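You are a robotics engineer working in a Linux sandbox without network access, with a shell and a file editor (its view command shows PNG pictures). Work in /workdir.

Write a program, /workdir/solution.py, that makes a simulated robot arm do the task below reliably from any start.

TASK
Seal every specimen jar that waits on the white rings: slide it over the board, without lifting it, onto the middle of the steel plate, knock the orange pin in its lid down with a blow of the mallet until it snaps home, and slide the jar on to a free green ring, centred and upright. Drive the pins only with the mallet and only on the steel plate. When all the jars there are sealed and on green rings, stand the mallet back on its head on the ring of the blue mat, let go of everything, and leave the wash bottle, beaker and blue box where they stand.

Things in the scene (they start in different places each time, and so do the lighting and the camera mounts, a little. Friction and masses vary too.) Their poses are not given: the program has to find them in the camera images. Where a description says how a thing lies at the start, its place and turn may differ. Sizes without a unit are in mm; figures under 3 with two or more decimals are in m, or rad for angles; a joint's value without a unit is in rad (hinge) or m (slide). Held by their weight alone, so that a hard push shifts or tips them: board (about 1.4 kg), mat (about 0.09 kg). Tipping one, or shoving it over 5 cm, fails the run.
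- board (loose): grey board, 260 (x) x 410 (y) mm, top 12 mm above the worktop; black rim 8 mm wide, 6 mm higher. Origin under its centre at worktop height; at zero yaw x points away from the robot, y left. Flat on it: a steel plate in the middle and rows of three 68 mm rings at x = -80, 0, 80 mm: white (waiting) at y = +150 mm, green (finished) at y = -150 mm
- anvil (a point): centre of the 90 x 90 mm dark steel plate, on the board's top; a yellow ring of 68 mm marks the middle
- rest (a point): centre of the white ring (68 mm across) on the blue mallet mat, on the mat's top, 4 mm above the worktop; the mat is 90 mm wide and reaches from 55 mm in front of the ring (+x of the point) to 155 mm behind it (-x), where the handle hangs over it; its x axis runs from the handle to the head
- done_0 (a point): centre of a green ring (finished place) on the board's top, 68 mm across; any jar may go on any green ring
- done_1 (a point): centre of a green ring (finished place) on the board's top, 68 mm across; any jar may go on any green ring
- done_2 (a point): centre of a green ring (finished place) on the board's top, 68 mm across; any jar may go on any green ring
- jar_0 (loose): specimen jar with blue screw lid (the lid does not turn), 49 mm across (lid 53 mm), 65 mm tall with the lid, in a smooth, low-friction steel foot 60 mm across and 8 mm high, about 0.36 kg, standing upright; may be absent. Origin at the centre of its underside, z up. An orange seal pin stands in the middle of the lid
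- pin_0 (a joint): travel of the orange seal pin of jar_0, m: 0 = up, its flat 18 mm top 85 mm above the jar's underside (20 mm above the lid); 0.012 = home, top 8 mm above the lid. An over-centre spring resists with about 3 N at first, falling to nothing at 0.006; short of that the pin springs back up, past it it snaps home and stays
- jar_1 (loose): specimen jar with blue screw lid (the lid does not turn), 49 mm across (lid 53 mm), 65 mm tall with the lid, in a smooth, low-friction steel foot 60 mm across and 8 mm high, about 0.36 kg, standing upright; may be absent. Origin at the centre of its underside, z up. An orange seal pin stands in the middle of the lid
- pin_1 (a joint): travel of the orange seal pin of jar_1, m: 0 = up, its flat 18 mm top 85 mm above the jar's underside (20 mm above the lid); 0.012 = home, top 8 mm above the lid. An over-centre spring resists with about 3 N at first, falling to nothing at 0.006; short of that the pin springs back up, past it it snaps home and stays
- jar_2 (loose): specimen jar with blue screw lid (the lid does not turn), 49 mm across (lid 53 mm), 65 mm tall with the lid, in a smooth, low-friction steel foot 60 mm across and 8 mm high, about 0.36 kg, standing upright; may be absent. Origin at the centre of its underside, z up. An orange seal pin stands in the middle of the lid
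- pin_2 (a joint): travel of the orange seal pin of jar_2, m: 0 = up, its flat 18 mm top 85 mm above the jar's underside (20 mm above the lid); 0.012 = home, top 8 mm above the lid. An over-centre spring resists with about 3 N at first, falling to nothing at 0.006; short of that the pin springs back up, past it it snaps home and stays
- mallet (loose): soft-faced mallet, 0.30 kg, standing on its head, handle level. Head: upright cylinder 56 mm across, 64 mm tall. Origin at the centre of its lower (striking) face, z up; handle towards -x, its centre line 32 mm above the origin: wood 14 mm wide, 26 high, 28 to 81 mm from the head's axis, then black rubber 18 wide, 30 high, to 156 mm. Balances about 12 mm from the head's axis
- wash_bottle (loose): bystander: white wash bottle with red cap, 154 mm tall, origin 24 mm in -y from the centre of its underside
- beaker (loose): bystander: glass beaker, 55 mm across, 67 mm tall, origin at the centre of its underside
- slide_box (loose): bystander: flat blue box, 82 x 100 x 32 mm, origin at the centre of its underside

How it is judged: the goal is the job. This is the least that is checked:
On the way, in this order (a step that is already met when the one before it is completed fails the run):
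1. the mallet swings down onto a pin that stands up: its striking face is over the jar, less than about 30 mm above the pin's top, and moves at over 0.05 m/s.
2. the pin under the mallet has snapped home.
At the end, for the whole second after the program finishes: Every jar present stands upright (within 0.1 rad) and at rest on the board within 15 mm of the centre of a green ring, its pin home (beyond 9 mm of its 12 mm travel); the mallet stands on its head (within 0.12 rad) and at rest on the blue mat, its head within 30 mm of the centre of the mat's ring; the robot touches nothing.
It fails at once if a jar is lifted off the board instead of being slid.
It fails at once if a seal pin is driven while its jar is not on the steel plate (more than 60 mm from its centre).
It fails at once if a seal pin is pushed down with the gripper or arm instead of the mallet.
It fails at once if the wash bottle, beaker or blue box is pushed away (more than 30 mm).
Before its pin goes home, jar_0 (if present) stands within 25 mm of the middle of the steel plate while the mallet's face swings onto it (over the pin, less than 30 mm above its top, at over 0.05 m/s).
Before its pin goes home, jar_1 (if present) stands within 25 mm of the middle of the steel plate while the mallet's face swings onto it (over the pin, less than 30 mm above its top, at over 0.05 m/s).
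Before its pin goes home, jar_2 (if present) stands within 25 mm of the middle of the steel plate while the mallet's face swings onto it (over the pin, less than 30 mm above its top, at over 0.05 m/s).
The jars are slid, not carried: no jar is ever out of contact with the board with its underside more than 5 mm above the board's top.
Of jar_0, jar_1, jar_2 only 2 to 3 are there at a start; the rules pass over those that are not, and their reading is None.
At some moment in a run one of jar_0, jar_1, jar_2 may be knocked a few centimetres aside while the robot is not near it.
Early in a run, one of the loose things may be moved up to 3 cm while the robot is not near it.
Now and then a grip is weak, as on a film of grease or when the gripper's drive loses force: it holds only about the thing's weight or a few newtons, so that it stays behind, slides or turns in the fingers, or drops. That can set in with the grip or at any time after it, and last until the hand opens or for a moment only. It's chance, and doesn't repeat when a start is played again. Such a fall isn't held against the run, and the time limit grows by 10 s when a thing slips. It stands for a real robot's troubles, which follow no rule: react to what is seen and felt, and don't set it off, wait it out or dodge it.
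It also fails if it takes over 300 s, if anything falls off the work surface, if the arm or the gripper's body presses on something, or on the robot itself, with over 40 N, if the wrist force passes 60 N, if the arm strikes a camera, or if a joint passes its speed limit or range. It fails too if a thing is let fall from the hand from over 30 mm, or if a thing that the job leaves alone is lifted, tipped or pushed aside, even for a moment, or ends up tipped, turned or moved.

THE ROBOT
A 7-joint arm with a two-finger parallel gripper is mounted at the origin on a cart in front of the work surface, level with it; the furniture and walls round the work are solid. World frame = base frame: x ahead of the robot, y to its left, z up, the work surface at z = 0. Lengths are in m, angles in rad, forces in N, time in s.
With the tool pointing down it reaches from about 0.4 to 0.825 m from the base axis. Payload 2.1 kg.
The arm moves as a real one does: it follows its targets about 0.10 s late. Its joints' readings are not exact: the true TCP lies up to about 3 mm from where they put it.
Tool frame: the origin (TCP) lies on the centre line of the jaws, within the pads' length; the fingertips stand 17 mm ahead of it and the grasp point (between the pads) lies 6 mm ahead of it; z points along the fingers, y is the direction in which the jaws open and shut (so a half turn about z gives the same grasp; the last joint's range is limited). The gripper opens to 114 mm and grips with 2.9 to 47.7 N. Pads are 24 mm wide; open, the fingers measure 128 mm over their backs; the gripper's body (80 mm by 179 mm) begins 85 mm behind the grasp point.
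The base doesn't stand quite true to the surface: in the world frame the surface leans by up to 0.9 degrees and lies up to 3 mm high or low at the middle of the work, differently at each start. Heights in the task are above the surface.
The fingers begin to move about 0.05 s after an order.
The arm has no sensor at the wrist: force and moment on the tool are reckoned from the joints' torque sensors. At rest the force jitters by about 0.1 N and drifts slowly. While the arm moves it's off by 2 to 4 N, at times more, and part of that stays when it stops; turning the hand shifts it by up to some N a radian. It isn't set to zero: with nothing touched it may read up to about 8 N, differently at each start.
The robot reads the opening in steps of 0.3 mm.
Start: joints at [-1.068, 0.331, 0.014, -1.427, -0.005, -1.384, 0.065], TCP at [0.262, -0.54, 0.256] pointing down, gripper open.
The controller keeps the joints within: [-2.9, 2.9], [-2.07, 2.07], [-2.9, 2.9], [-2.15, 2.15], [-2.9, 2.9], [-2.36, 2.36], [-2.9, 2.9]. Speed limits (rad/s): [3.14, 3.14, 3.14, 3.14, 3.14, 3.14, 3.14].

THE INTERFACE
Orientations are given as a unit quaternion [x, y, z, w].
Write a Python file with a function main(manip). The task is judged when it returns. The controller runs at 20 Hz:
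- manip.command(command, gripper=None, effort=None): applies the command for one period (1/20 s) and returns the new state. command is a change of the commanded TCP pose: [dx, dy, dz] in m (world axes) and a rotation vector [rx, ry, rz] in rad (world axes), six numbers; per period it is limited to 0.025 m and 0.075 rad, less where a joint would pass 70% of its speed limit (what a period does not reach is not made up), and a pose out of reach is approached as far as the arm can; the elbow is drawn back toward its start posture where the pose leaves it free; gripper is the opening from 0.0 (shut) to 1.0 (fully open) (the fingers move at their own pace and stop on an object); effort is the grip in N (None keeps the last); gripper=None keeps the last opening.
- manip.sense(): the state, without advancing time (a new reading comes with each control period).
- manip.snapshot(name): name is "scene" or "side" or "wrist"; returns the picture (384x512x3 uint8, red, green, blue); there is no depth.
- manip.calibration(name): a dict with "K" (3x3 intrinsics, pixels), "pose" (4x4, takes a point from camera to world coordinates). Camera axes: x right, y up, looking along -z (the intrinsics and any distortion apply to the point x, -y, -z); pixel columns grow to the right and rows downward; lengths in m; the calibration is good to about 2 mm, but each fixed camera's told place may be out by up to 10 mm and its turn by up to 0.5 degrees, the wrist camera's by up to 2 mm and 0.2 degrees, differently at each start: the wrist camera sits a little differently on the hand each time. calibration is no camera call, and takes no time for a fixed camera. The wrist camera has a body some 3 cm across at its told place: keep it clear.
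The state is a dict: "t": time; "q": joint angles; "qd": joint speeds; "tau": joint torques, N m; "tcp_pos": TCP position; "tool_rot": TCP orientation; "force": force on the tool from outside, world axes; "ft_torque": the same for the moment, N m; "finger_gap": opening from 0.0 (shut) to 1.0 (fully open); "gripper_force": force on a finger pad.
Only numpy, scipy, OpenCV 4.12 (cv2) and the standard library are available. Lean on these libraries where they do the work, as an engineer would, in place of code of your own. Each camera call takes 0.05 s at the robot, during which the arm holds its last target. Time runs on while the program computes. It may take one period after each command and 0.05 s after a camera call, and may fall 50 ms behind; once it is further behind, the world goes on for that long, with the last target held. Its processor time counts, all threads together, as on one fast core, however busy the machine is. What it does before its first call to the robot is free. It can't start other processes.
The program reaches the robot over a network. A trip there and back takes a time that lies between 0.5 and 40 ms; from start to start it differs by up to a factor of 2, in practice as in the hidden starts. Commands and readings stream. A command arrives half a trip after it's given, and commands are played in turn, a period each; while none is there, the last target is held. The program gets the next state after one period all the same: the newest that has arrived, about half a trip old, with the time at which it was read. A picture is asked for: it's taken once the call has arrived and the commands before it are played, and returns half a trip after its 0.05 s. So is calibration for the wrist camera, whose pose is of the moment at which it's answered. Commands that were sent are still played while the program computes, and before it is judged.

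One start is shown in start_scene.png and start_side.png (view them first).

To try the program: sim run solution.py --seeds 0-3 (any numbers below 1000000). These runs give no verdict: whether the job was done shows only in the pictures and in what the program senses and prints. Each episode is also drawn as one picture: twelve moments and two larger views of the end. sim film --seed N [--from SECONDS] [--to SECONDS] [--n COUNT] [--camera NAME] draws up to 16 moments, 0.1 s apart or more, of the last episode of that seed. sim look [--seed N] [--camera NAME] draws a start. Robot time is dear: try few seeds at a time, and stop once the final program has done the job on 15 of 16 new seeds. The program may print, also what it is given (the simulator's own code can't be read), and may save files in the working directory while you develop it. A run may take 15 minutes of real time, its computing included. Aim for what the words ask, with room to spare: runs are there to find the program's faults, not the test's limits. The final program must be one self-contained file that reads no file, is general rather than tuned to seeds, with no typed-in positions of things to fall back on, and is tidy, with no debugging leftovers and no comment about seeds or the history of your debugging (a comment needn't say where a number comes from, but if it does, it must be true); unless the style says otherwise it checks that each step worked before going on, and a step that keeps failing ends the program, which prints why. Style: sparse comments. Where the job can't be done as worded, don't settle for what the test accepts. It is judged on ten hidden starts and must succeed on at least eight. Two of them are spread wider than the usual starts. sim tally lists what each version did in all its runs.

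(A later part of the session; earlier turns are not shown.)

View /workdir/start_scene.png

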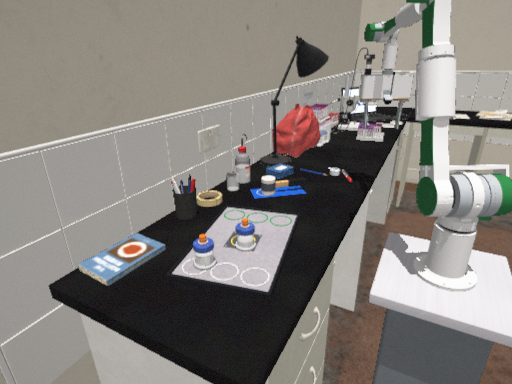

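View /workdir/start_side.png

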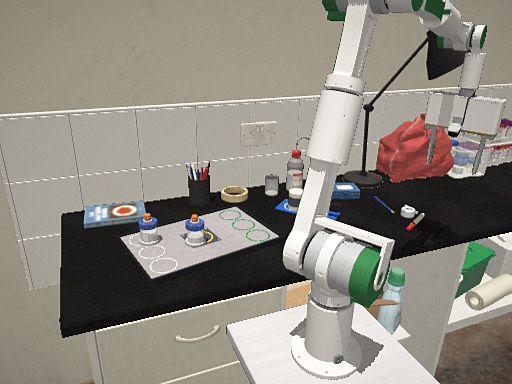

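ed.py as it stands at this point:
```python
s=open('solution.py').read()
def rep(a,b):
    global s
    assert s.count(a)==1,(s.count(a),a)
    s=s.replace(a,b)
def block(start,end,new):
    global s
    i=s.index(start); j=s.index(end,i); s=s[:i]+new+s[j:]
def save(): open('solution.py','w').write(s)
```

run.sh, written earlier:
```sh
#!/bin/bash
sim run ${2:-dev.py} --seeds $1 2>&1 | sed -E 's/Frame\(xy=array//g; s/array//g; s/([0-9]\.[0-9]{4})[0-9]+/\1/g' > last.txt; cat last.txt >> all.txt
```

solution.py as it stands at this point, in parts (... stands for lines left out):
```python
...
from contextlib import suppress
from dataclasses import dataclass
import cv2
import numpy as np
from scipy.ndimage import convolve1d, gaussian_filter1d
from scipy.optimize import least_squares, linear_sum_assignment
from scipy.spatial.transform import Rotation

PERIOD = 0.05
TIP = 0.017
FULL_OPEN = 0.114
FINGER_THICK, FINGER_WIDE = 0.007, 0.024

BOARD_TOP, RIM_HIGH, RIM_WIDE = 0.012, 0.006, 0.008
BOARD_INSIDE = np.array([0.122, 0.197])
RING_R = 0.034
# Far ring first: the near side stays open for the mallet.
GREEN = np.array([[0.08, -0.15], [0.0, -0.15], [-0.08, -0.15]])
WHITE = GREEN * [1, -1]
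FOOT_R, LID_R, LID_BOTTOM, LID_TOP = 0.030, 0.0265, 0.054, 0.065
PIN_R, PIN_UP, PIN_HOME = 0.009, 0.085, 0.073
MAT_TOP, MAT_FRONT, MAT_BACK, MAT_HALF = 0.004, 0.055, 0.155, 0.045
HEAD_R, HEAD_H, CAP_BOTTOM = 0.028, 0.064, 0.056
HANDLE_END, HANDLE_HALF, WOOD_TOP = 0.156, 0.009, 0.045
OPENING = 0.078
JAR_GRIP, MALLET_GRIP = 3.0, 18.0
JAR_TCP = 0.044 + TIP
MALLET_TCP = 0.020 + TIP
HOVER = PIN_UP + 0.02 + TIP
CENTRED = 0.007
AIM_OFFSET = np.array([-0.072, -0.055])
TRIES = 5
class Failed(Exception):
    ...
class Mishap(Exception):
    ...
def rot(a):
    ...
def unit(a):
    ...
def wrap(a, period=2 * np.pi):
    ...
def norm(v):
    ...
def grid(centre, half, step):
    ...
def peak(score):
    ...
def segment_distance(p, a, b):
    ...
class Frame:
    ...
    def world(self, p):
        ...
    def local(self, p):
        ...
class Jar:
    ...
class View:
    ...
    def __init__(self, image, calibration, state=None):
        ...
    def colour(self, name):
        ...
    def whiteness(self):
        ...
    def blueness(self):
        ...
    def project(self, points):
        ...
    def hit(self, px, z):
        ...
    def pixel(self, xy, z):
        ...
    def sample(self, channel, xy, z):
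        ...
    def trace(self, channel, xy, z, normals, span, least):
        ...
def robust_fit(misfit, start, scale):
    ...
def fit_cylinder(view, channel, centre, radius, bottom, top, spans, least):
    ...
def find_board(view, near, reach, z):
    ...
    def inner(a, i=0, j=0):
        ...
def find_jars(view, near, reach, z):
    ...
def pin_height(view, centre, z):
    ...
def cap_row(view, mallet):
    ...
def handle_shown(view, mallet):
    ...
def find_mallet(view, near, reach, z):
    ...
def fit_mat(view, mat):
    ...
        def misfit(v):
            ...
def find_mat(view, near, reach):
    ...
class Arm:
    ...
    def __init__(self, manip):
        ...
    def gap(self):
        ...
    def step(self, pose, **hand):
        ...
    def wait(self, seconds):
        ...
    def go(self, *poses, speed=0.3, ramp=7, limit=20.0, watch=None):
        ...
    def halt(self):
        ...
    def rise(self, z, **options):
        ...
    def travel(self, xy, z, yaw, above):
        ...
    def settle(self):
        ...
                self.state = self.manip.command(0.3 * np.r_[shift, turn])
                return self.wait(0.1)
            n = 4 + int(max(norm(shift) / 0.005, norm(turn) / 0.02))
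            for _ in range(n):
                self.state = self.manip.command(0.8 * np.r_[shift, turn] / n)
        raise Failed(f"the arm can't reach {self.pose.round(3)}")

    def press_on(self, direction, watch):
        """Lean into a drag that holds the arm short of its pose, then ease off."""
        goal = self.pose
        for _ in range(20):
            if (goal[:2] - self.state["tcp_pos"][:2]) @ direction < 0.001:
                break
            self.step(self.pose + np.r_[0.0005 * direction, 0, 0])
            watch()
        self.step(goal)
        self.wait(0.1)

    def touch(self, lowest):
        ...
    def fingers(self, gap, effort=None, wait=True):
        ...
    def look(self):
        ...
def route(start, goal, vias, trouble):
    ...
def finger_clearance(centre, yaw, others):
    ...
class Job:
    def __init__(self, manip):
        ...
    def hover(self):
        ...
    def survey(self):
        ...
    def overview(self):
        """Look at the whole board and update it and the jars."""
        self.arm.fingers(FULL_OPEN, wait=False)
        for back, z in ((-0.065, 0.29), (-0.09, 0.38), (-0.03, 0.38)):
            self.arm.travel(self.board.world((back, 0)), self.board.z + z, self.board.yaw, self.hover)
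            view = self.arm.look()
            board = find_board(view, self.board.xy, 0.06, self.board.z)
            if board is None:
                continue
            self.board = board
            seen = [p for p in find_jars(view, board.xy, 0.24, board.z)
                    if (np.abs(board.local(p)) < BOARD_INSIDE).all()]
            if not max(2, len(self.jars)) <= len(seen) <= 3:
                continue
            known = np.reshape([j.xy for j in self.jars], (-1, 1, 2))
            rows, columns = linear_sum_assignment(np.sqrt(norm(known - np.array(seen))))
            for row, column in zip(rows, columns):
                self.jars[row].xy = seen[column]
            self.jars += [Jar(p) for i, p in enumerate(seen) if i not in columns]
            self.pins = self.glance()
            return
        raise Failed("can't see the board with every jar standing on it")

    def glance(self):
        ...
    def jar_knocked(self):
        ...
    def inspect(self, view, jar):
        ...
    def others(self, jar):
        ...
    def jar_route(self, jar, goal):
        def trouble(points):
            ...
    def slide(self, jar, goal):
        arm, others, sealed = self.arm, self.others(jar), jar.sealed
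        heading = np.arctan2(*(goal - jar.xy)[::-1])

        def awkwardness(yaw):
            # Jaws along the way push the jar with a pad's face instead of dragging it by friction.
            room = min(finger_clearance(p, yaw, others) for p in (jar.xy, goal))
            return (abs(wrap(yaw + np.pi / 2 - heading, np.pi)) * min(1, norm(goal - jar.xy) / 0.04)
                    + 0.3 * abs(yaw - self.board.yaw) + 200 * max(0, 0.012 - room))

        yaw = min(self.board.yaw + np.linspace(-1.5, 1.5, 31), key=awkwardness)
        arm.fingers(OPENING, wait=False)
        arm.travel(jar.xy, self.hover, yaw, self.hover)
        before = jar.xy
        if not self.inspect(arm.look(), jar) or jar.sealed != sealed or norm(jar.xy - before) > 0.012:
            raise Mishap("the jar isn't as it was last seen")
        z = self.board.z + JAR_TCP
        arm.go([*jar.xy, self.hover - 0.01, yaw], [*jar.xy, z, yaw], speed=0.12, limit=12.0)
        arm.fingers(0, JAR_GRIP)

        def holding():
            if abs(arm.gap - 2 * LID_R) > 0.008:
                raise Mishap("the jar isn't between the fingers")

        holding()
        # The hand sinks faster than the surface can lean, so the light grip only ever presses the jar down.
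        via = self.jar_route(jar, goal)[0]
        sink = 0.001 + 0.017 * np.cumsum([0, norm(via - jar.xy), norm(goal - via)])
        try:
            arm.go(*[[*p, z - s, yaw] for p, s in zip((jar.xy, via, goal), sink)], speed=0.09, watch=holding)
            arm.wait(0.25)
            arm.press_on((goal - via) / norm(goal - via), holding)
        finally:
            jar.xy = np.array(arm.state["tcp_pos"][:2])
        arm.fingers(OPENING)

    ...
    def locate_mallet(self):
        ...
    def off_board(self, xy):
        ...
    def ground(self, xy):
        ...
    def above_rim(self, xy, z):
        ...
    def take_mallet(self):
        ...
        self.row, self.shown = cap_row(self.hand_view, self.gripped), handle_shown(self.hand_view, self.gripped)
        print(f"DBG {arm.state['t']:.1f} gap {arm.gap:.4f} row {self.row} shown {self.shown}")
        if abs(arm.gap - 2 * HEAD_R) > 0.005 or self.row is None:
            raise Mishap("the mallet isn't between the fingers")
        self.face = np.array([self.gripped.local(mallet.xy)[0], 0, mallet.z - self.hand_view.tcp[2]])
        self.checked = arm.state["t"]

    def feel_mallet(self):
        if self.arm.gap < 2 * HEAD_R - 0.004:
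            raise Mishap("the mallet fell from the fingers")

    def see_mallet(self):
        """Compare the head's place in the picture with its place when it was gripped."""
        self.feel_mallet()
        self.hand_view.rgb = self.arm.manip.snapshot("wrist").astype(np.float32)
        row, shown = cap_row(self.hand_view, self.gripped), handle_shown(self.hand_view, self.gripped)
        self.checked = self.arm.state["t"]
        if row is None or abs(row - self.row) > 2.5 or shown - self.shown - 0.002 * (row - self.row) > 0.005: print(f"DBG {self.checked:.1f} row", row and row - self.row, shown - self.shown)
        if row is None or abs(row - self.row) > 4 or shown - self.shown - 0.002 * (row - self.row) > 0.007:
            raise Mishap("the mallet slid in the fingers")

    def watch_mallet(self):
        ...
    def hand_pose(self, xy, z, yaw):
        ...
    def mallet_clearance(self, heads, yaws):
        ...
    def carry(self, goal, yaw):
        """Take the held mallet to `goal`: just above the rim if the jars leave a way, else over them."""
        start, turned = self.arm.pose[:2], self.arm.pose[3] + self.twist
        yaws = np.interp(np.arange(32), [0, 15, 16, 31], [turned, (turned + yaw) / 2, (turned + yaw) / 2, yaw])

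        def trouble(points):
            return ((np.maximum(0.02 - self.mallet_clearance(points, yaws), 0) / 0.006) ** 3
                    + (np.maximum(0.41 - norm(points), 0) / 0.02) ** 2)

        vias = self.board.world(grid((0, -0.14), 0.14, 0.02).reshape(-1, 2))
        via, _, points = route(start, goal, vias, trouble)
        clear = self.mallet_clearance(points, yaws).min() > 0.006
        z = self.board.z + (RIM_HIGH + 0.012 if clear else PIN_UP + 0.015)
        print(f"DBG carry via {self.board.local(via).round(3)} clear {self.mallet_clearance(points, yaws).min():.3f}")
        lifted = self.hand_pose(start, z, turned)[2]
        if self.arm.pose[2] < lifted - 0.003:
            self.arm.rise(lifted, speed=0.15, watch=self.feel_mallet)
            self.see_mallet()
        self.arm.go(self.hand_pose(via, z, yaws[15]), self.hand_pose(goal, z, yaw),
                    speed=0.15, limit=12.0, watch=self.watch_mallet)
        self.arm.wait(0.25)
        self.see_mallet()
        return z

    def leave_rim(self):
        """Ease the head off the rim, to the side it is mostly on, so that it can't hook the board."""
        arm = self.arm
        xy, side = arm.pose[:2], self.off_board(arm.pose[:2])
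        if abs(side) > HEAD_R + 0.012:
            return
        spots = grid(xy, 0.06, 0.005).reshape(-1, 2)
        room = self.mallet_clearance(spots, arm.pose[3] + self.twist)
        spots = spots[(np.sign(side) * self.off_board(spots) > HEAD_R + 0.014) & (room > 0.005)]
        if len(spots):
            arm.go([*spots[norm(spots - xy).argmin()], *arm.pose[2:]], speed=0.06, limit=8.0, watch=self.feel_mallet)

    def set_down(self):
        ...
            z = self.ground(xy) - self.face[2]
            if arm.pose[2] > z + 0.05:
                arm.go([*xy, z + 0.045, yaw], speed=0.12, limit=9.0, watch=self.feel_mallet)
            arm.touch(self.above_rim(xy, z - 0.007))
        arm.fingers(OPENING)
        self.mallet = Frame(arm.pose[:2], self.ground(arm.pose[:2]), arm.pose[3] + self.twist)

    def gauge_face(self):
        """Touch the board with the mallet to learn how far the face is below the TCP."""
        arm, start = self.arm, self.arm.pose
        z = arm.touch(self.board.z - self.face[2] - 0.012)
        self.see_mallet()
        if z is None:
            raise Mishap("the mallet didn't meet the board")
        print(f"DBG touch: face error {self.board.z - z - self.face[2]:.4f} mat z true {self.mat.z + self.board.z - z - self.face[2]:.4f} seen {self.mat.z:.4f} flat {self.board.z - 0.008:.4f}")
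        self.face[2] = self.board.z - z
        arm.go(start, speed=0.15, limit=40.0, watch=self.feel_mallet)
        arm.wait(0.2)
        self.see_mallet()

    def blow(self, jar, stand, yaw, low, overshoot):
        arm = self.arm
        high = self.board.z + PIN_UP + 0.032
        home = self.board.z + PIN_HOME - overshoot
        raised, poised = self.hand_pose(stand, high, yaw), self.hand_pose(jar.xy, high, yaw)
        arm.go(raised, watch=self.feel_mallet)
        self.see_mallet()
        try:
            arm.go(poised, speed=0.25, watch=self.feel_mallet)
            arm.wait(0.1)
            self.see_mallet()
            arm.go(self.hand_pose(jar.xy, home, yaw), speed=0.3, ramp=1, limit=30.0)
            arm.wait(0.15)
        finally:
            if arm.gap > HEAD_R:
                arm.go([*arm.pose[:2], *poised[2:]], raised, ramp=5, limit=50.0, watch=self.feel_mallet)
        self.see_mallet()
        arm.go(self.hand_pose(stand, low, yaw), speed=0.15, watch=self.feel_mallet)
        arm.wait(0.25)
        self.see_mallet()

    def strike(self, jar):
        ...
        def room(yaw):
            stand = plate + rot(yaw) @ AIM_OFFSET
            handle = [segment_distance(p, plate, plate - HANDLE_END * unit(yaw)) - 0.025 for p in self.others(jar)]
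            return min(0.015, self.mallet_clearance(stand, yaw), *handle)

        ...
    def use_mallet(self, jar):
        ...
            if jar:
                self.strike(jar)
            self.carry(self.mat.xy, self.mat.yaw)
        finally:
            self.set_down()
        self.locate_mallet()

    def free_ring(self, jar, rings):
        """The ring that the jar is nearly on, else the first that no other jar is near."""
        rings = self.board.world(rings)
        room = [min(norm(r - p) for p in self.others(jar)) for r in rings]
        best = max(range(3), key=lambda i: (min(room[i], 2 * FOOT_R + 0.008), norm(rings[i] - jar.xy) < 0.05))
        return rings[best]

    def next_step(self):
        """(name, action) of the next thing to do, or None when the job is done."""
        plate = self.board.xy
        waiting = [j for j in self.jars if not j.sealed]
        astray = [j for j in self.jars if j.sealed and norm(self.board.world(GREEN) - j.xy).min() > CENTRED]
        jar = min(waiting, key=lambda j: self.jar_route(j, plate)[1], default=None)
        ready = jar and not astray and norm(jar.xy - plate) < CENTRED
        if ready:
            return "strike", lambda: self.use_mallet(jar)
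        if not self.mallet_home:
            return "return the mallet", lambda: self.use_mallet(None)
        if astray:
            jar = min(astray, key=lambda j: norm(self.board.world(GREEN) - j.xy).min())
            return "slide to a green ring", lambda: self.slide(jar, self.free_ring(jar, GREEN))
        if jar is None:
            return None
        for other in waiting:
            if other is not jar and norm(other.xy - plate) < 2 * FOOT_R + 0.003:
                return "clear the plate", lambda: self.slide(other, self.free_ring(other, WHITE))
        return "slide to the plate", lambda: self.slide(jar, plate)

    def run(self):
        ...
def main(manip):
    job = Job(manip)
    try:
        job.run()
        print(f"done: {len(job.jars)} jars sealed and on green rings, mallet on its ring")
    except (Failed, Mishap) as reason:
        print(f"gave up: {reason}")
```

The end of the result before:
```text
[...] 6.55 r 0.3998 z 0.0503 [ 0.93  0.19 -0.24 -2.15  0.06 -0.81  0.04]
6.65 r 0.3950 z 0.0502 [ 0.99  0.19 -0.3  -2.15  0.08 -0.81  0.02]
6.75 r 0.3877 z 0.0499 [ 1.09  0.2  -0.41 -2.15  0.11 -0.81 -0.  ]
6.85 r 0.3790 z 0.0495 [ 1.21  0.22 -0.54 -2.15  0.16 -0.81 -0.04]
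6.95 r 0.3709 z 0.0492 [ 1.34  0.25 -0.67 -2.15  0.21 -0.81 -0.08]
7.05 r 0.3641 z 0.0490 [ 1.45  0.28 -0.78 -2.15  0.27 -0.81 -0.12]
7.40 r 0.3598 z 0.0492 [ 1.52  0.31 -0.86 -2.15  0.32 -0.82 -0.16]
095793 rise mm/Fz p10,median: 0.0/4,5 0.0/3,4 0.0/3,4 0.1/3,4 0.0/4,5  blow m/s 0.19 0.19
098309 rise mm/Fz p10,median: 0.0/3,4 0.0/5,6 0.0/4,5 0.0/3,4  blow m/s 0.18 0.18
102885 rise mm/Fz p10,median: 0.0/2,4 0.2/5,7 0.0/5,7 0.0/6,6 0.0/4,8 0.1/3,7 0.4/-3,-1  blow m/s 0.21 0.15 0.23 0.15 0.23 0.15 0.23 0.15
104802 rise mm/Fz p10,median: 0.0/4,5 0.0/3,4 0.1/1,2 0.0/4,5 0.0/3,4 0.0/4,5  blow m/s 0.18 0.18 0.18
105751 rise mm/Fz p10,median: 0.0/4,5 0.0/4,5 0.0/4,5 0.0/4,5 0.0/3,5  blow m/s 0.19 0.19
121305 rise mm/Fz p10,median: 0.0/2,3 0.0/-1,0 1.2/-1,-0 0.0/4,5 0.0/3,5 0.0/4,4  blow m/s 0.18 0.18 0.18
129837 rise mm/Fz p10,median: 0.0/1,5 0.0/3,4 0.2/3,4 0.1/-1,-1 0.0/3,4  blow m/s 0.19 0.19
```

```bash
cd /workdir; python3 - <<'E'
from ed import *
import ed,re
rep("        self.arm.fingers(FULL_OPEN, wait=False)\n","")
rep("sink = 0.001 +","sink = 0.002 +")
rep("TRIES = 5","TRIES = 6")
rep("0.002 * (row - self.row) > 0.007:","0.002 * (row - self.row) > 0.008:")
rep('''        z = self.board.z + JAR_TCP
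''','''        if norm(goal - before) < 0.02:
            goal = goal + jar.xy - before
        z = self.board.z + JAR_TCP
''')
rep('''    def feel_mallet(self):
        if self.arm.gap < 2 * HEAD_R - 0.004:
            raise Mishap("the mallet fell from the fingers")
''','''    def feel_gap(self):
        if self.arm.gap < 2 * HEAD_R - 0.004:
            raise Mishap("the mallet fell from the fingers")

    def feel_mallet(self):
        self.feel_gap()
        if self.arm.state["gripper_force"] < MALLET_GRIP / 2:
            raise Mishap("the grip on the mallet went weak")
''')
i=ed.s.index("    def leave_rim"); j=ed.s.index("    def gauge_face")
ed.s=ed.s[:i]+ed.s[i:j].replace("feel_mallet","feel_gap")+ed.s[j:]
rep("limit=50.0, watch=self.feel_mallet)\n","limit=50.0, watch=self.feel_gap)\n                arm.arrive()\n")
rep("watch=self.feel_mallet)\n            arm.wait(0.1)\n","watch=self.feel_mallet)\n            arm.arrive()\n")
rep("watch=self.watch_mallet)\n        self.arm.wait(0.25)","watch=self.watch_mallet)\n        self.arm.arrive()")
rep('''    def press_on(''','''    def arrive(self):
        self.wait(0.1)
        if norm(self.pose[:3] - self.state["tcp_pos"]) > 0.008:
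            self.settle()

    def press_on(''')
rep("            return min(0.015, self.mallet_clearance(stand, yaw), *handle)","            return min(0.015, self.mallet_clearance(stand, yaw), *handle) - 0.2 * max(0, NEAR_REACH - norm(stand))")
rep("np.maximum(0.41 - norm(points), 0)","np.maximum(NEAR_REACH - norm(points), 0)")
rep("FULL_OPEN = 0.114\n","FULL_OPEN = 0.114\nNEAR_REACH = 0.415\n")
rep("        best = max(range(3), key","        best = max(range(len(rings)), key")
rep("self.free_ring(jar, GREEN))","self.free_ring(jar, GREEN[:2] if waiting else GREEN))")
ed.s=re.sub(r'.*"DBG.*\n','',ed.s)
save()
E
cat -n solution.py | sed -n '255,800p'
```

```text
   255	    body = np.median(view.sample(white, front[None], mallet.z + HEAD_H / 2))
   256	    px, sound = view.trace(np.minimum(white / (body + 0.01), 1.6), front, mallet.z + CAP_BOTTOM, normals, 0.009, 0.3)
   257	    return np.median(px[sound, 1]) if sound.sum() >= 12 else None
   258	
   259	
   260	def handle_shown(view, mallet):
   261	    """How much of the handle shows behind the held head, in m; it grows as the mallet sinks."""
   262	    back, across = np.meshgrid(np.arange(-0.036, -0.005, 0.001), [-0.003, 0, 0.003])
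   263	    wood = view.sample(view.colour("wood"), mallet.world(np.stack([back, across], -1)), mallet.z + HEAD_H)
   264	    return (wood > 0.12).sum() * 0.001 / 3
   265	
   266	
   267	def find_mallet(view, near, reach, z):
   268	    """The standing mallet: a white disc with a wooden handle leading away from it."""
   269	    step = 0.002
   270	    xy = grid(near, reach + 0.04, step)
   271	    white = view.sample(view.whiteness() * view.free, xy, z + HEAD_H)
   272	    slope = np.stack(np.gradient(cv2.GaussianBlur(white, (0, 0), 0.8)), -1)
   273	    slope /= norm(slope)[..., None] + 0.03
   274	    offsets = grid(0, 0.036, step)
   275	    ring = np.exp(-((norm(offsets) - HEAD_R) / 0.002) ** 2)
   276	    kernel = -offsets / HEAD_R * (ring / ring.sum())[..., None]
   277	    score = sum(cv2.filter2D(slope[..., i], -1, kernel[..., i]) for i in (0, 1))
   278	    score *= (cv2.erode(white, (norm(offsets) < 0.021).astype(np.uint8)) > 0.22) * (norm(xy - near) < reach)
   279	    wood = view.colour("wood")
   280	    angles = np.linspace(-np.pi, np.pi, 180, endpoint=False)
   281	    spokes = -unit(angles)[:, None] * np.linspace(0.045, 0.075, 12)[:, None]
   282	    while score.max() > 0.35:
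   283	        centre = xy[peak(score)]
   284	        score[norm(xy - centre) < 0.015] = 0
   285	        centre = fit_cylinder(view, view.whiteness(), centre, HEAD_R, z + CAP_BOTTOM, z + HEAD_H, (0.005,), 0.06)
   286	        if centre is None:
   287	            continue
   288	        share = (view.sample(wood, centre + spokes, z + WOOD_TOP - 0.006) > 0.12).mean(1)
   289	        if share.max() > 0.6 and share.mean() < 0.15:
   290	            direction = share ** 2 @ unit(angles)
   291	            return Frame(centre, z, np.arctan2(direction[1], direction[0]))
   292	    return None
   293	
   294	
   295	def fit_mat(view, mat):
   296	    """Refine the mat's frame (origin at its ring) on its blue outline."""
   297	    along, across = np.linspace(-MAT_BACK + 0.01, MAT_FRONT - 0.01, 24), np.linspace(-0.036, 0.036, 14)
   298	    points = np.array([(x, s * MAT_HALF) for s in (-1, 1) for x in along]
   299	                      + [(x, y) for x in (MAT_FRONT, -MAT_BACK) for y in across])
   300	    normals = np.repeat([[0, -1], [0, 1], [1, 0], [-1, 0]], [24, 24, 14, 14], axis=0)
   301	    blue = view.blueness()
   302	    for span in (0.009, 0.005):
   303	        px, sound = view.trace(blue, mat.world(points), mat.z, normals @ rot(mat.yaw).T, span, 0.25)
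   304	        if sound[:48].sum() < 14 or sound[48:].sum() < 5:
   305	            return None
   306	
   307	        def misfit(v):
   308	            # v[4] is how far blur and glare push the whole outline outward.
   309	            off = ((Frame(v[:2], *v[2:4]).local(view.hit(px, v[2])) - points) * normals).sum(1)
   310	            return np.r_[off[sound] - v[4], 0.05 * (v[2] - mat.z), 0.2 * v[4]]
   311	
   312	        v = robust_fit(misfit, [*mat.xy, mat.z, mat.yaw, 0], 0.001)
   313	        mat = Frame(v[:2], *v[2:4])
   314	    return mat
   315	
   316	
   317	def find_mat(view, near, reach):
   318	    step = 0.003
   319	    xy = grid(near.xy, reach + 0.18, step)
   320	    blue = view.sample(view.blueness() * view.free, xy, near.z) > 0.5
   321	    image = (blue - 0.35 * view.sample(view.free, xy, near.z)).astype(np.float32)
   322	    offsets = grid(0, 0.18, step)
   323	    matches = []
   324	    for yaw in near.yaw + np.arange(-0.8, 0.8, 0.04):
   325	        p = offsets @ rot(yaw)
   326	        out = np.maximum(np.maximum(p[..., 0] - MAT_FRONT, -MAT_BACK - p[..., 0]), np.abs(p[..., 1]) - MAT_HALF)
   327	        kernel = (np.abs(out) < 0.012) * -np.sign(out) / (np.abs(out) < 0.012).sum()
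   328	        score = cv2.filter2D(image, -1, kernel) * (norm(xy - near.xy) < reach)
   329	        matches.append((score.max(), Frame(xy[peak(score)], near.z, yaw)))
   330	    score, rough = max(matches, key=lambda m: m[0])
   331	    return fit_mat(view, rough) if score > 0.15 else None
   332	
   333	
   334	# ---------------------------------------------------------------- motion
   335	
   336	class Arm:
   337	    """Moves the tool, pointing down, through poses (x, y, z, yaw)."""
   338	
   339	    def __init__(self, manip):
   340	        self.manip = manip
   341	        self.state = manip.sense()
   342	        ahead = Rotation.from_quat(self.state["tool_rot"]).apply([1, 0, 0])
   343	        self.pose = np.r_[self.state["tcp_pos"], np.arctan2(ahead[1], ahead[0])]
   344	
   345	    @property
   346	    def gap(self):
   347	        return self.state["finger_gap"] * FULL_OPEN
   348	
   349	    def step(self, pose, **hand):
   350	        d = pose - self.pose
   351	        self.state = self.manip.command(np.r_[d[:3], 0, 0, d[3]], **hand)
   352	        self.pose = np.array(pose, float)
   353	
   354	    def wait(self, seconds):
   355	        for _ in range(round(seconds / PERIOD)):
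   356	            self.step(self.pose)
   357	
   358	    def go(self, *poses, speed=0.3, ramp=7, limit=20.0, watch=None):
   359	        """Run through the poses; halts if the force changes by `limit` or `watch` raises."""
   360	        corners = np.array([self.pose, *poses], float)
   361	        legs = np.diff(corners, axis=0)
   362	        times = np.r_[0, np.cumsum(np.maximum(norm(legs[:, :3]) / speed, np.abs(legs[:, 3]) / 0.9) + 1e-6)]
   363	        ticks = np.arange(1 - ramp // 2, times[-1] / PERIOD + ramp // 2 + 1) * PERIOD
   364	        track = np.stack([np.interp(ticks, times, c) for c in corners.T], 1)
   365	        window = np.hanning(ramp + 2)[1:-1]
   366	        rest = np.array(self.state["force"])
   367	        for pose in convolve1d(track, window / window.sum(), axis=0, mode="nearest"):
   368	            self.step(pose)
   369	            try:
   370	                if norm(self.state["force"] - rest) > limit:
   371	                    raise Mishap("the hand met something on its way")
   372	                if watch:
   373	                    watch()
   374	            except Mishap:
   375	                self.halt()
   376	                raise
   377	
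   378	    def halt(self):
   379	        """Take back the part of the motion that the arm hasn't made yet."""
   380	        d = np.r_[self.state["tcp_pos"] - self.pose[:3], 0]
   381	        self.step(self.pose + d * min(1, 0.02 / (norm(d) + 1e-9)))
   382	
   383	    def rise(self, z, **options):
   384	        if self.pose[2] < z:
   385	            self.go([*self.pose[:2], z, self.pose[3]], **options)
   386	
   387	    def travel(self, xy, z, yaw, above):
   388	        """Go to a pose, moving sideways no lower than `above`."""
   389	        goal = [*xy, z, yaw]
   390	        if self.pose[2] < above - 0.005:
   391	            self.go([*self.pose[:2], above + 0.015, self.pose[3]], goal, limit=30.0)
   392	        else:
   393	            self.go(goal, limit=30.0)
   394	        self.settle()
   395	
   396	    def settle(self):
   397	        """Come to rest, and make up for what the controller left out of the motion."""
   398	        for _ in range(5):
   399	            self.wait(0.25)
   400	            wanted = Rotation.from_euler("xz", [np.pi, self.pose[3]])
   401	            turn = (wanted * Rotation.from_quat(self.state["tool_rot"]).inv()).as_rotvec()
   402	            shift = self.pose[:3] - self.state["tcp_pos"]
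   403	            if norm(shift) < 0.008 and norm(turn) < 0.02:
   404	                # Most of a small error is joint friction, which the arm works off by itself.
   405	                self.state = self.manip.command(0.3 * np.r_[shift, turn])
   406	                return self.wait(0.1)
   407	            n = 4 + int(max(norm(shift) / 0.005, norm(turn) / 0.02))
   408	            for _ in range(n):
   409	                self.state = self.manip.command(0.8 * np.r_[shift, turn] / n)
   410	        raise Failed(f"the arm can't reach {self.pose.round(3)}")
   411	
   412	    def arrive(self):
   413	        self.wait(0.1)
   414	        if norm(self.pose[:3] - self.state["tcp_pos"]) > 0.008:
   415	            self.settle()
   416	
   417	    def press_on(self, direction, watch):
   418	        """Lean into a drag that holds the arm short of its pose, then ease off."""
   419	        goal = self.pose
   420	        for _ in range(20):
   421	            if (goal[:2] - self.state["tcp_pos"][:2]) @ direction < 0.001:
   422	                break
   423	            self.step(self.pose + np.r_[0.0005 * direction, 0, 0])
   424	            watch()
   425	        self.step(goal)
   426	        self.wait(0.1)
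   427	
   428	    def touch(self, lowest):
   429	        """Sink until something carries the hand; returns the TCP's height there, or None."""
   430	        rest = self.state["force"][2]
   431	        while self.pose[2] > lowest:
   432	            before = self.state["tcp_pos"][2]
   433	            self.step(self.pose - [0, 0, 0.0012, 0])
   434	            load, z = self.state["force"][2] - rest, self.state["tcp_pos"][2]
   435	            if load > 15 or (load > 6 and before - z < 0.0004):
   436	                self.step(np.r_[self.pose[:2], z, self.pose[3]])
   437	                return z
   438	        return None
   439	
   440	    def fingers(self, gap, effort=None, wait=True):
   441	        self.step(self.pose, gripper=gap / FULL_OPEN, effort=effort)
   442	        gaps = []
   443	        while wait and len(gaps) < 40 and (len(gaps) < 5 or np.ptp(gaps[-3:]) > 0.0004):
   444	            self.step(self.pose)
   445	            gaps.append(self.gap)
   446	
   447	    def look(self):
   448	        image = self.manip.snapshot("wrist")
   449	        return View(image, self.manip.calibration("wrist"), self.state)
   450	
   451	
   452	def route(start, goal, vias, trouble):
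   453	    """Cheapest way by one of `vias` or straight; `trouble` rates points (way, point, xy) along the ways."""
   454	    vias = np.vstack([(start + goal) / 2, vias[norm(vias - goal) > 0.02]])[:, None]
   455	    u = np.linspace(0, 1, 16)[:, None]
   456	    points = np.concatenate([start + (vias - start) * u, vias + (goal - vias) * u], 1)
   457	    pieces = norm(np.diff(points, axis=1))
   458	    cost = (pieces * (1 + trouble(points)[:, 1:])).sum(1)
   459	    best = cost.argmin()
   460	    return vias[best, 0], cost[best], points[best]
   461	
   462	
   463	def finger_clearance(centre, yaw, others):
   464	    """Least gap between the open fingers around `centre` and other jars' lids."""
   465	    gaps = [1.0]
   466	    for p in others:
   467	        q = np.abs((p - centre) @ rot(yaw)) - [0, (OPENING + FINGER_THICK) / 2]
   468	        gaps.append(norm(np.maximum(np.abs(q) - [FINGER_WIDE / 2, FINGER_THICK / 2], 0)) - LID_R)
   469	    return min(gaps)
   470	
   471	
   472	# ---------------------------------------------------------------- the job
   473	
   474	class Job:
   475	    def __init__(self, manip):
   476	        self.arm = Arm(manip)
   477	        self.board = self.mat = self.mallet = None
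   478	        self.jars = []
   479	        self.mallet_home = False
   480	
   481	    @property
   482	    def hover(self):
   483	        return self.board.z + HOVER
   484	
   485	    def survey(self):
   486	        """Find the board, mallet and mat from high over the middle of the arm's reach."""
   487	        for y in (-0.05, -0.2, 0.1):
   488	            self.arm.travel((0.52, y), 0.42, 0.0, 0.2)
   489	            view = self.arm.look()
   490	            self.board = self.board or find_board(view, view.eye[:2], 0.3, BOARD_TOP)
   491	            if self.board and not self.mat:
   492	                z = self.board.z - BOARD_TOP + MAT_TOP
   493	                self.mallet = find_mallet(view, view.eye[:2], 0.5, z)
   494	                self.mat = self.mallet and find_mat(view, self.mallet, 0.07)
   495	            if self.mat:
   496	                self.mallet_home = True
   497	                return
   498	        raise Failed("can't find the " + ("mallet on its mat" if self.board else "board"))
   499	
   500	    def overview(self):
   501	        """Look at the whole board and update it and the jars."""
   502	        for back, z in ((-0.065, 0.29), (-0.09, 0.38), (-0.03, 0.38)):
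   503	            self.arm.travel(self.board.world((back, 0)), self.board.z + z, self.board.yaw, self.hover)
   504	            view = self.arm.look()
   505	            board = find_board(view, self.board.xy, 0.06, self.board.z)
   506	            if board is None:
   507	                continue
   508	            self.board = board
   509	            seen = [p for p in find_jars(view, board.xy, 0.24, board.z)
   510	                    if (np.abs(board.local(p)) < BOARD_INSIDE).all()]
   511	            if not max(2, len(self.jars)) <= len(seen) <= 3:
   512	                continue
   513	            known = np.reshape([j.xy for j in self.jars], (-1, 1, 2))
   514	            rows, columns = linear_sum_assignment(np.sqrt(norm(known - np.array(seen))))
   515	            for row, column in zip(rows, columns):
   516	                self.jars[row].xy = seen[column]
   517	            self.jars += [Jar(p) for i, p in enumerate(seen) if i not in columns]
   518	            self.pins = self.glance()
   519	            return
   520	        raise Failed("can't see the board with every jar standing on it")
   521	
   522	    def glance(self):
   523	        """Rough places of the pins, from the fixed camera."""
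   524	        view = View(self.arm.manip.snapshot("scene"), self.arm.manip.calibration("scene"))
   525	        _, _, stats, centres = cv2.connectedComponentsWithStats((view.colour("orange") > 0.45).astype(np.uint8))
   526	        pins = view.hit(centres[1:][stats[1:, cv2.CC_STAT_AREA] >= 8], self.board.z + PIN_HOME)
   527	        return pins[self.off_board(pins) < 0.02]
   528	
   529	    def jar_knocked(self):
   530	        apart = norm(self.glance()[:, None] - self.pins)
   531	        return apart.size > 0 and min(apart.min(0).max(), apart.min(1).max()) > 0.015
   532	
   533	    def inspect(self, view, jar):
   534	        """Update a jar's place and the state of its pin from a close view; False if it isn't there."""
   535	        seen = find_jars(view, jar.xy, 0.045, self.board.z)
   536	        if not seen:
   537	            return False
   538	        jar.xy = min(seen, key=lambda p: norm(p - jar.xy))
   539	        height = pin_height(view, jar.xy, self.board.z)
   540	        if height is None:
   541	            return False
   542	        if abs(height - (PIN_UP + PIN_HOME) / 2) > 0.0015:
   543	            jar.sealed = height < (PIN_UP + PIN_HOME) / 2
   544	        return True
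   545	
   546	    def others(self, jar):
   547	        return [j.xy for j in self.jars if j is not jar]
   548	
   549	    def jar_route(self, jar, goal):
   550	        def trouble(points):
   551	            close = [2 * FOOT_R + 0.02 - norm(points - p) for p in self.others(jar)]
   552	            close.append((np.abs(self.board.local(points)) + FOOT_R + 0.01 - BOARD_INSIDE).max(-1))
   553	            return ((np.maximum(close, 0) / 0.008) ** 3).sum(0)
   554	
   555	        vias = grid(0, 0.165, 0.015).reshape(-1, 2)
   556	        return route(jar.xy, goal, self.board.world(vias[np.abs(vias[:, 0]) < 0.095]), trouble)
   557	
   558	    def slide(self, jar, goal):
   559	        arm, others, sealed = self.arm, self.others(jar), jar.sealed
   560	        heading = np.arctan2(*(goal - jar.xy)[::-1])
   561	
   562	        def awkwardness(yaw):
   563	            # Jaws along the way push the jar with a pad's face instead of dragging it by friction.
   564	            room = min(finger_clearance(p, yaw, others) for p in (jar.xy, goal))
   565	            return (abs(wrap(yaw + np.pi / 2 - heading, np.pi)) * min(1, norm(goal - jar.xy) / 0.04)
   566	                    + 0.3 * abs(yaw - self.board.yaw) + 200 * max(0, 0.012 - room))
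   567	
   568	        yaw = min(self.board.yaw + np.linspace(-1.5, 1.5, 31), key=awkwardness)
   569	        arm.fingers(OPENING, wait=False)
   570	        arm.travel(jar.xy, self.hover, yaw, self.hover)
   571	        before = jar.xy
   572	        if not self.inspect(arm.look(), jar) or jar.sealed != sealed or norm(jar.xy - before) > 0.012:
   573	            raise Mishap("the jar isn't as it was last seen")
   574	        if norm(goal - before) < 0.02:
   575	            goal = goal + jar.xy - before
   576	        z = self.board.z + JAR_TCP
   577	        arm.go([*jar.xy, self.hover - 0.01, yaw], [*jar.xy, z, yaw], speed=0.12, limit=12.0)
   578	        arm.fingers(0, JAR_GRIP)
   579	
   580	        def holding():
   581	            if abs(arm.gap - 2 * LID_R) > 0.008:
   582	                raise Mishap("the jar isn't between the fingers")
   583	
   584	        holding()
   585	        # The hand sinks faster than the surface can lean, so the light grip only ever presses the jar down.
   586	        via = self.jar_route(jar, goal)[0]
   587	        sink = 0.002 + 0.017 * np.cumsum([0, norm(via - jar.xy), norm(goal - via)])
   588	        try:
   589	            arm.go(*[[*p, z - s, yaw] for p, s in zip((jar.xy, via, goal), sink)], speed=0.09, watch=holding)
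   590	            arm.wait(0.25)
   591	            arm.press_on((goal - via) / norm(goal - via), holding)
   592	        finally:
   593	            jar.xy = np.array(arm.state["tcp_pos"][:2])
   594	        arm.fingers(OPENING)
   595	
   596	    # The mallet is held by the sides of its head, about its balance point, and carried low.
   597	
   598	    def locate_mallet(self):
   599	        arm = self.arm
   600	        for z, reach in ((self.hover + 0.02, 0.06), (0.33, 0.25)):
   601	            yaw = np.clip(self.mallet.yaw, -2.0, 2.0)
   602	            arm.travel(self.mallet.world((-0.03, 0)), z, yaw, self.hover)
   603	            view = arm.look()
   604	            seen = find_mallet(view, self.mallet.xy, reach, self.mallet.z)
   605	            if seen:
   606	                if norm(seen.xy - self.mat.xy) < 0.08:
   607	                    self.mat = find_mat(view, self.mat, 0.045) or self.mat
   608	                self.mallet = find_mallet(view, seen.xy, 0.02, self.ground(seen.xy)) or seen
   609	                self.mallet_home = (norm(self.mallet.xy - self.mat.xy) < 0.01
   610	                                    and abs(wrap(self.mallet.yaw - self.mat.yaw)) < 0.2)
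   611	                return
   612	        raise Failed("can't find the mallet standing on its head")
   613	
   614	    def off_board(self, xy):
   615	        """Distance outward from the middle line of the board's rim."""
   616	        return (np.abs(self.board.local(xy)) - BOARD_INSIDE - RIM_WIDE / 2).max(-1)
   617	
   618	    def ground(self, xy):
   619	        if self.off_board(xy) < 0:
   620	            return self.board.z
   621	        x, y = self.mat.local(xy)
   622	        if -MAT_BACK - 0.01 < x < MAT_FRONT + 0.01 and abs(y) < MAT_HALF + 0.01:
   623	            return self.mat.z
   624	        share = np.clip(self.off_board(xy) / max(self.off_board(self.mat.xy), 0.05), 0, 1)
   625	        return (1 - share) * (self.board.z - BOARD_TOP) + share * (self.mat.z - MAT_TOP)
   626	
   627	    def above_rim(self, xy, z):
   628	        """A TCP height, raised where the open fingers could catch the board."""
   629	        return max(z, self.board.z + RIM_HIGH + 0.004 + TIP) if self.off_board(xy) < 0.06 else z
   630	
   631	    def take_mallet(self):
   632	        arm = self.arm
   633	        arm.fingers(OPENING, wait=False)
   634	        self.locate_mallet()
   635	        mallet = self.mallet
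   636	        self.twist = max((0, 0.35, -0.35, 0.7, -0.7), key=lambda t: min(
   637	            0.008, finger_clearance(mallet.xy, mallet.yaw - t, self.others(None))))
   638	        yaw = mallet.yaw - self.twist
   639	        arm.go([*mallet.xy, self.hover - 0.01, yaw], speed=0.2)
   640	        arm.go([*mallet.xy, self.above_rim(mallet.xy, mallet.z + MALLET_TCP), yaw], speed=0.13, limit=12.0)
   641	        if self.jar_knocked():
   642	            raise Mishap("a jar has moved")
   643	        self.mallet_home = False
   644	        arm.fingers(0, MALLET_GRIP)
   645	        self.hand_view = arm.look()
   646	        self.gripped = Frame(self.hand_view.tcp[:2], mallet.z, yaw)
   647	        self.row, self.shown = cap_row(self.hand_view, self.gripped), handle_shown(self.hand_view, self.gripped)
   648	        if abs(arm.gap - 2 * HEAD_R) > 0.005 or self.row is None:
   649	            raise Mishap("the mallet isn't between the fingers")
   650	        self.face = np.array([self.gripped.local(mallet.xy)[0], 0, mallet.z - self.hand_view.tcp[2]])
   651	        self.checked = arm.state["t"]
   652	
   653	    def feel_gap(self):
   654	        if self.arm.gap < 2 * HEAD_R - 0.004:
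   655	            raise Mishap("the mallet fell from the fingers")
   656	
   657	    def feel_mallet(self):
   658	        self.feel_gap()
   659	        if self.arm.state["gripper_force"] < MALLET_GRIP / 2:
   660	            raise Mishap("the grip on the mallet went weak")
   661	
   662	    def see_mallet(self):
   663	        """Compare the head's place in the picture with its place when it was gripped."""
   664	        self.feel_mallet()
   665	        self.hand_view.rgb = self.arm.manip.snapshot("wrist").astype(np.float32)
   666	        row, shown = cap_row(self.hand_view, self.gripped), handle_shown(self.hand_view, self.gripped)
   667	        self.checked = self.arm.state["t"]
   668	        if row is None or abs(row - self.row) > 4 or shown - self.shown - 0.002 * (row - self.row) > 0.008:
   669	            raise Mishap("the mallet slid in the fingers")
   670	
   671	    def watch_mallet(self):
   672	        self.feel_mallet()
   673	        if self.arm.state["t"] - self.checked > 0.18:
   674	            self.see_mallet()
   675	
   676	    def hand_pose(self, xy, z, yaw):
   677	        """Tool pose that puts the striking face at (xy, z) with the mallet at `yaw`."""
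   678	        yaw = yaw - self.twist
   679	        return [*(xy - rot(yaw) @ self.face[:2]), z - self.face[2], yaw]
   680	
   681	    def mallet_clearance(self, heads, yaws):
   682	        ends = heads - HANDLE_END * unit(yaws)
   683	        return np.min([np.minimum(norm(heads - p) - HEAD_R - FINGER_THICK,
   684	                                  segment_distance(p, heads, ends) - HANDLE_HALF) - FOOT_R
   685	                       for p in self.others(None)], 0)
   686	
   687	    def carry(self, goal, yaw):
   688	        """Take the held mallet to `goal`: just above the rim if the jars leave a way, else over them."""
   689	        start, turned = self.arm.pose[:2], self.arm.pose[3] + self.twist
   690	        yaws = np.interp(np.arange(32), [0, 15, 16, 31], [turned, (turned + yaw) / 2, (turned + yaw) / 2, yaw])
   691	
   692	        def trouble(points):
   693	            return ((np.maximum(0.02 - self.mallet_clearance(points, yaws), 0) / 0.006) ** 3
   694	                    + (np.maximum(NEAR_REACH - norm(points), 0) / 0.02) ** 2)
   695	
   696	        vias = self.board.world(grid((0, -0.14), 0.14, 0.02).reshape(-1, 2))
   697	        via, _, points = route(start, goal, vias, trouble)
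   698	        clear = self.mallet_clearance(points, yaws).min() > 0.006
   699	        z = self.board.z + (RIM_HIGH + 0.012 if clear else PIN_UP + 0.015)
   700	        lifted = self.hand_pose(start, z, turned)[2]
   701	        if self.arm.pose[2] < lifted - 0.003:
   702	            self.arm.rise(lifted, speed=0.15, watch=self.feel_mallet)
   703	            self.see_mallet()
   704	        self.arm.go(self.hand_pose(via, z, yaws[15]), self.hand_pose(goal, z, yaw),
   705	                    speed=0.15, limit=12.0, watch=self.watch_mallet)
   706	        self.arm.arrive()
   707	        self.see_mallet()
   708	        return z
   709	
   710	    def leave_rim(self):
   711	        """Ease the head off the rim, to the side it is mostly on, so that it can't hook the board."""
   712	        arm = self.arm
   713	        xy, side = arm.pose[:2], self.off_board(arm.pose[:2])
   714	        if abs(side) > HEAD_R + 0.012:
   715	            return
   716	        spots = grid(xy, 0.06, 0.005).reshape(-1, 2)
   717	        room = self.mallet_clearance(spots, arm.pose[3] + self.twist)
   718	        spots = spots[(np.sign(side) * self.off_board(spots) > HEAD_R + 0.014) & (room > 0.005)]
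   719	        if len(spots):
   720	            arm.go([*spots[norm(spots - xy).argmin()], *arm.pose[2:]], speed=0.06, limit=8.0, watch=self.feel_gap)
   721	
   722	    def set_down(self):
   723	        """Stand the mallet on level ground and let go."""
   724	        arm = self.arm
   725	        arm.wait(0.1)
   726	        with suppress(Mishap):
   727	            self.feel_gap()
   728	            self.leave_rim()
   729	        with suppress(Mishap):
   730	            self.feel_gap()
   731	            xy, yaw = arm.pose[:2], arm.pose[3]
   732	            z = self.ground(xy) - self.face[2]
   733	            if arm.pose[2] > z + 0.05:
   734	                arm.go([*xy, z + 0.045, yaw], speed=0.12, limit=9.0, watch=self.feel_gap)
   735	            arm.touch(self.above_rim(xy, z - 0.007))
   736	        arm.fingers(OPENING)
   737	        self.mallet = Frame(arm.pose[:2], self.ground(arm.pose[:2]), arm.pose[3] + self.twist)
   738	
   739	    def gauge_face(self):
   740	        """Touch the board with the mallet to learn how far the face is below the TCP."""
   741	        arm, start = self.arm, self.arm.pose
   742	        z = arm.touch(self.board.z - self.face[2] - 0.012)
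   743	        self.see_mallet()
   744	        if z is None:
   745	            raise Mishap("the mallet didn't meet the board")
   746	        self.face[2] = self.board.z - z
   747	        arm.go(start, speed=0.15, limit=40.0, watch=self.feel_mallet)
   748	        arm.wait(0.2)
   749	        self.see_mallet()
   750	
   751	    def blow(self, jar, stand, yaw, low, overshoot):
   752	        arm = self.arm
   753	        high = self.board.z + PIN_UP + 0.032
   754	        home = self.board.z + PIN_HOME - overshoot
   755	        raised, poised = self.hand_pose(stand, high, yaw), self.hand_pose(jar.xy, high, yaw)
   756	        arm.go(raised, watch=self.feel_mallet)
   757	        self.see_mallet()
   758	        try:
   759	            arm.go(poised, speed=0.25, watch=self.feel_mallet)
   760	            arm.arrive()
   761	            self.see_mallet()
   762	            arm.go(self.hand_pose(jar.xy, home, yaw), speed=0.3, ramp=1, limit=30.0)
   763	            arm.wait(0.15)
   764	        finally:
   765	            if arm.gap > HEAD_R:
   766	                arm.go([*arm.pose[:2], *poised[2:]], raised, ramp=5, limit=50.0, watch=self.feel_gap)
   767	                arm.arrive()
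   768	        self.see_mallet()
   769	        arm.go(self.hand_pose(stand, low, yaw), speed=0.15, watch=self.feel_mallet)
   770	        arm.wait(0.25)
   771	        self.see_mallet()
   772	
   773	    def strike(self, jar):
   774	        """With the mallet in hand: stand beside the plate, aim, strike and look at the pin."""
   775	        plate = self.board.xy
   776	
   777	        def room(yaw):
   778	            stand = plate + rot(yaw) @ AIM_OFFSET
   779	            handle = [segment_distance(p, plate, plate - HANDLE_END * unit(yaw)) - 0.025 for p in self.others(jar)]
   780	            return min(0.015, self.mallet_clearance(stand, yaw), *handle) - 0.2 * max(0, NEAR_REACH - norm(stand))
   781	
   782	        yaw = max(self.board.yaw + np.array([0, 0.25, -0.25, 0.5, -0.5]), key=room)
   783	        stand = plate + rot(yaw) @ AIM_OFFSET
   784	        low = self.carry(stand, yaw)
   785	        if self.mallet_clearance(stand, yaw) > 0.004:
   786	            self.gauge_face()
   787	        for blows in range(TRIES):
   788	            if not self.inspect(self.arm.look(), jar) or norm(jar.xy - plate) > 0.012:
   789	                print("the jar has left the middle of the plate")
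   790	                return
   791	            if jar.sealed:
   792	                return
   793	            self.blow(jar, stand, yaw, low, 0.001 + 0.002 * blows)
   794	        raise Failed("the pin won't go home")
   795	
   796	    def use_mallet(self, jar):
   797	        """Take the mallet, strike `jar` (if any) and stand the mallet on its ring."""
   798	        self.take_mallet()
   799	        try:
   800	            if jar:
```

```bash
cd /workdir; python3 - <<'E'
from ed import *
block("    def leave_rim","    def set_down",'''    def find_footing(self):
        """Ease the head clear of the jars and off the rim, to the side it is mostly on so as not to hook the board."""
        arm = self.arm
        xy, yaw, side = arm.pose[:2], arm.pose[3] + self.twist, self.off_board(arm.pose[:2])
        if abs(side) > HEAD_R + 0.012 and self.mallet_clearance(xy, yaw) > 0:
            return
        spots = grid(xy, 0.1, 0.005).reshape(-1, 2)
        level = np.sign(side) * self.off_board(spots) > HEAD_R + 0.014
        spots = spots[level & (self.mallet_clearance(spots, yaw) > 0.005)]
        if len(spots):
            arm.go([*spots[norm(spots - xy).argmin()], *arm.pose[2:]], speed=0.06, limit=8.0, watch=self.feel_gap)

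''')
rep("self.leave_rim()","self.find_footing()")
rep('''        self.board = self.mat = self.mallet = None
        self.jars = []
        self.mallet_home = False
''','''        self.board = self.mat = self.mallet = self.pins = None
        self.jars = []
        self.mallet_home = False
        # Set at each grip of the mallet: how it sits in the hand, and how it looked then.
        self.twist = self.face = self.gripped = None
        self.hand_view = self.row = self.shown = self.checked = None
''')
block("    def rise(","    def travel(","")
rep("self.arm.rise(lifted, speed=0.15, watch=self.feel_mallet)","self.arm.go([*start, lifted, self.arm.pose[3]], speed=0.15, watch=self.feel_mallet)")
rep("    # The mallet is held by the sides of its head, about its balance point, and carried low.\n\n","")
rep("    def take_mallet(self):\n",'    def take_mallet(self):\n        """Grip the mallet by the sides of its head, close to its balance point."""\n')
rep('''    def free_ring(''','''    def off_green(self, jar):
        return norm(self.board.world(GREEN) - jar.xy).min()

    def free_ring(''')
rep("j.sealed and norm(self.board.world(GREEN) - j.xy).min() > CENTRED","j.sealed and self.off_green(j) > CENTRED")
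rep("key=lambda j: norm(self.board.world(GREEN) - j.xy).min())","key=self.off_green)")
rep('''        ready = jar and not astray and norm(jar.xy - plate) < CENTRED
        if ready:
''','''        if jar and not astray and norm(jar.xy - plate) < CENTRED:
''')
rep('''        print(f"done: {len(job.jars)} jars sealed and on green rings, mallet on its ring")
''','''        print(f"done: {len(job.jars)} jars sealed, all within {1000 * max(map(job.off_green, job.jars)):.0f} mm of a "
              f"green ring's centre; mallet {1000 * norm(job.mallet.xy - job.mat.xy):.0f} mm from its ring's centre")
''')
save()
E
sed -n '/def use_mallet/,$p' solution.py; awk 'length>120' solution.py; ./run.sh 100-103 solution.py; cat last.txt
```

```text
    def use_mallet(self, jar):
        """Take the mallet, strike `jar` (if any) and stand the mallet on its ring."""
        self.take_mallet()
        try:
            if jar:
                self.strike(jar)
            self.carry(self.mat.xy, self.mat.yaw)
        finally:
            self.set_down()
        self.locate_mallet()

    def off_green(self, jar):
        return norm(self.board.world(GREEN) - jar.xy).min()

    def free_ring(self, jar, rings):
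        """The ring that the jar is nearly on, else the first that no other jar is near."""
        rings = self.board.world(rings)
        room = [min(norm(r - p) for p in self.others(jar)) for r in rings]
        best = max(range(len(rings)), key=lambda i: (min(room[i], 2 * FOOT_R + 0.008), norm(rings[i] - jar.xy) < 0.05))
        return rings[best]

    def next_step(self):
        """(name, action) of the next thing to do, or None when the job is done."""
        plate = self.board.xy
        waiting = [j for j in self.jars if not j.sealed]
        astray = [j for j in self.jars if j.sealed and self.off_green(j) > CENTRED]
        jar = min(waiting, key=lambda j: self.jar_route(j, plate)[1], default=None)
        if jar and not astray and norm(jar.xy - plate) < CENTRED:
            return "strike", lambda: self.use_mallet(jar)
        if not self.mallet_home:
            return "return the mallet", lambda: self.use_mallet(None)
        if astray:
            jar = min(astray, key=self.off_green)
            return "slide to a green ring", lambda: self.slide(jar, self.free_ring(jar, GREEN[:2] if waiting else GREEN))
        if jar is None:
            return None
        for other in waiting:
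            if other is not jar and norm(other.xy - plate) < 2 * FOOT_R + 0.003:
                return "clear the plate", lambda: self.slide(other, self.free_ring(other, WHITE))
        return "slide to the plate", lambda: self.slide(jar, plate)

    def run(self):
        self.survey()
        tries = {}
        while True:
            self.overview()
            step = self.next_step()
            if step is None:
                return
            name, action = step
            key = name, sum(j.sealed for j in self.jars)
            tries[key] = tries.get(key, 0) + 1
            if tries[key] > TRIES:
                raise Failed(f"'{name}' failed {TRIES} times")
            print(f"{self.arm.state['t']:5.1f} s: {name}")
            try:
                action()
            except Mishap as mishap:
                print(f"{self.arm.state['t']:5.1f} s: {mishap}")
                self.arm.fingers(OPENING)


def main(manip):
    job = Job(manip)
    try:
        job.run()
        print(f"done: {len(job.jars)} jars sealed, all within {1000 * max(map(job.off_green, job.jars)):.0f} mm of a "
              f"green ring's centre; mallet {1000 * norm(job.mallet.xy - job.mat.xy):.0f} mm from its ring's centre")
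    except (Failed, Mishap) as reason:
        print(f"gave up: {reason}")
            return "slide to a green ring", lambda: self.slide(jar, self.free_ring(jar, GREEN[:2] if waiting else GREEN))
seed 100: ran (123.36 s, 1.67 s of it while the program computed)
  peaks (forces smoothed over 0.04 s; joint_speed as a share of its limit): {'wrist_N': 15.41, 'joint_speed': 0.31}
  printed:
      4.3 s: slide to the plate
     10.8 s: strike
     34.8 s: slide to a green ring
     43.0 s: slide to the plate
     51.1 s: strike
     74.8 s: slide to a green ring
     82.6 s: slide to the plate
     90.2 s: strike
    114.2 s: slide to a green ring
    done: 3 jars sealed, all within 3 mm of a green ring's centre; mallet 1 mm from its ring's centre
seed 101: ran (85.68 s, 1.15 s of it while the program computed)
  peaks (forces smoothed over 0.04 s; joint_speed as a share of its limit): {'wrist_N': 13.52, 'joint_speed': 0.4}
  printed:
      4.2 s: slide to the plate
     11.5 s: strike
     36.1 s: slide to a green ring
     44.5 s: slide to the plate
     51.7 s: strike
     76.4 s: slide to a green ring
    done: 2 jars sealed, all within 2 mm of a green ring's centre; mallet 1 mm from its ring's centre
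seed 102: ran (7.75 s, 0.64 s of it while the program computed)
  peaks (forces smoothed over 0.04 s; joint_speed as a share of its limit): {'wrist_N': 2.0, 'joint_speed': 0.19}
  printed:
    gave up: can't find the mallet on its mat
seed 103: ran (83.93 s, 1.16 s of it while the program computed)
  peaks (forces smoothed over 0.04 s; joint_speed as a share of its limit): {'wrist_N': 13.84, 'joint_speed': 0.36}
  printed:
      4.2 s: slide to the plate
     11.2 s: strike
     35.0 s: slide to a green ring
     43.2 s: slide to the plate
     51.2 s: strike
     75.0 s: slide to a green ring
    done: 2 jars sealed, all within 2 mm of a green ring's centre; mallet 1 mm from its ring's centre
seed 100 drawn, picture: /workdir/pics/film_34_100.png
seed 101 drawn, picture: /workdir/pics/film_34_101.png
seed 102 drawn, picture: /workdir/pics/film_34_102.png
seed 103 drawn, picture: /workdir/pics/film_34_103.png
4 run
```

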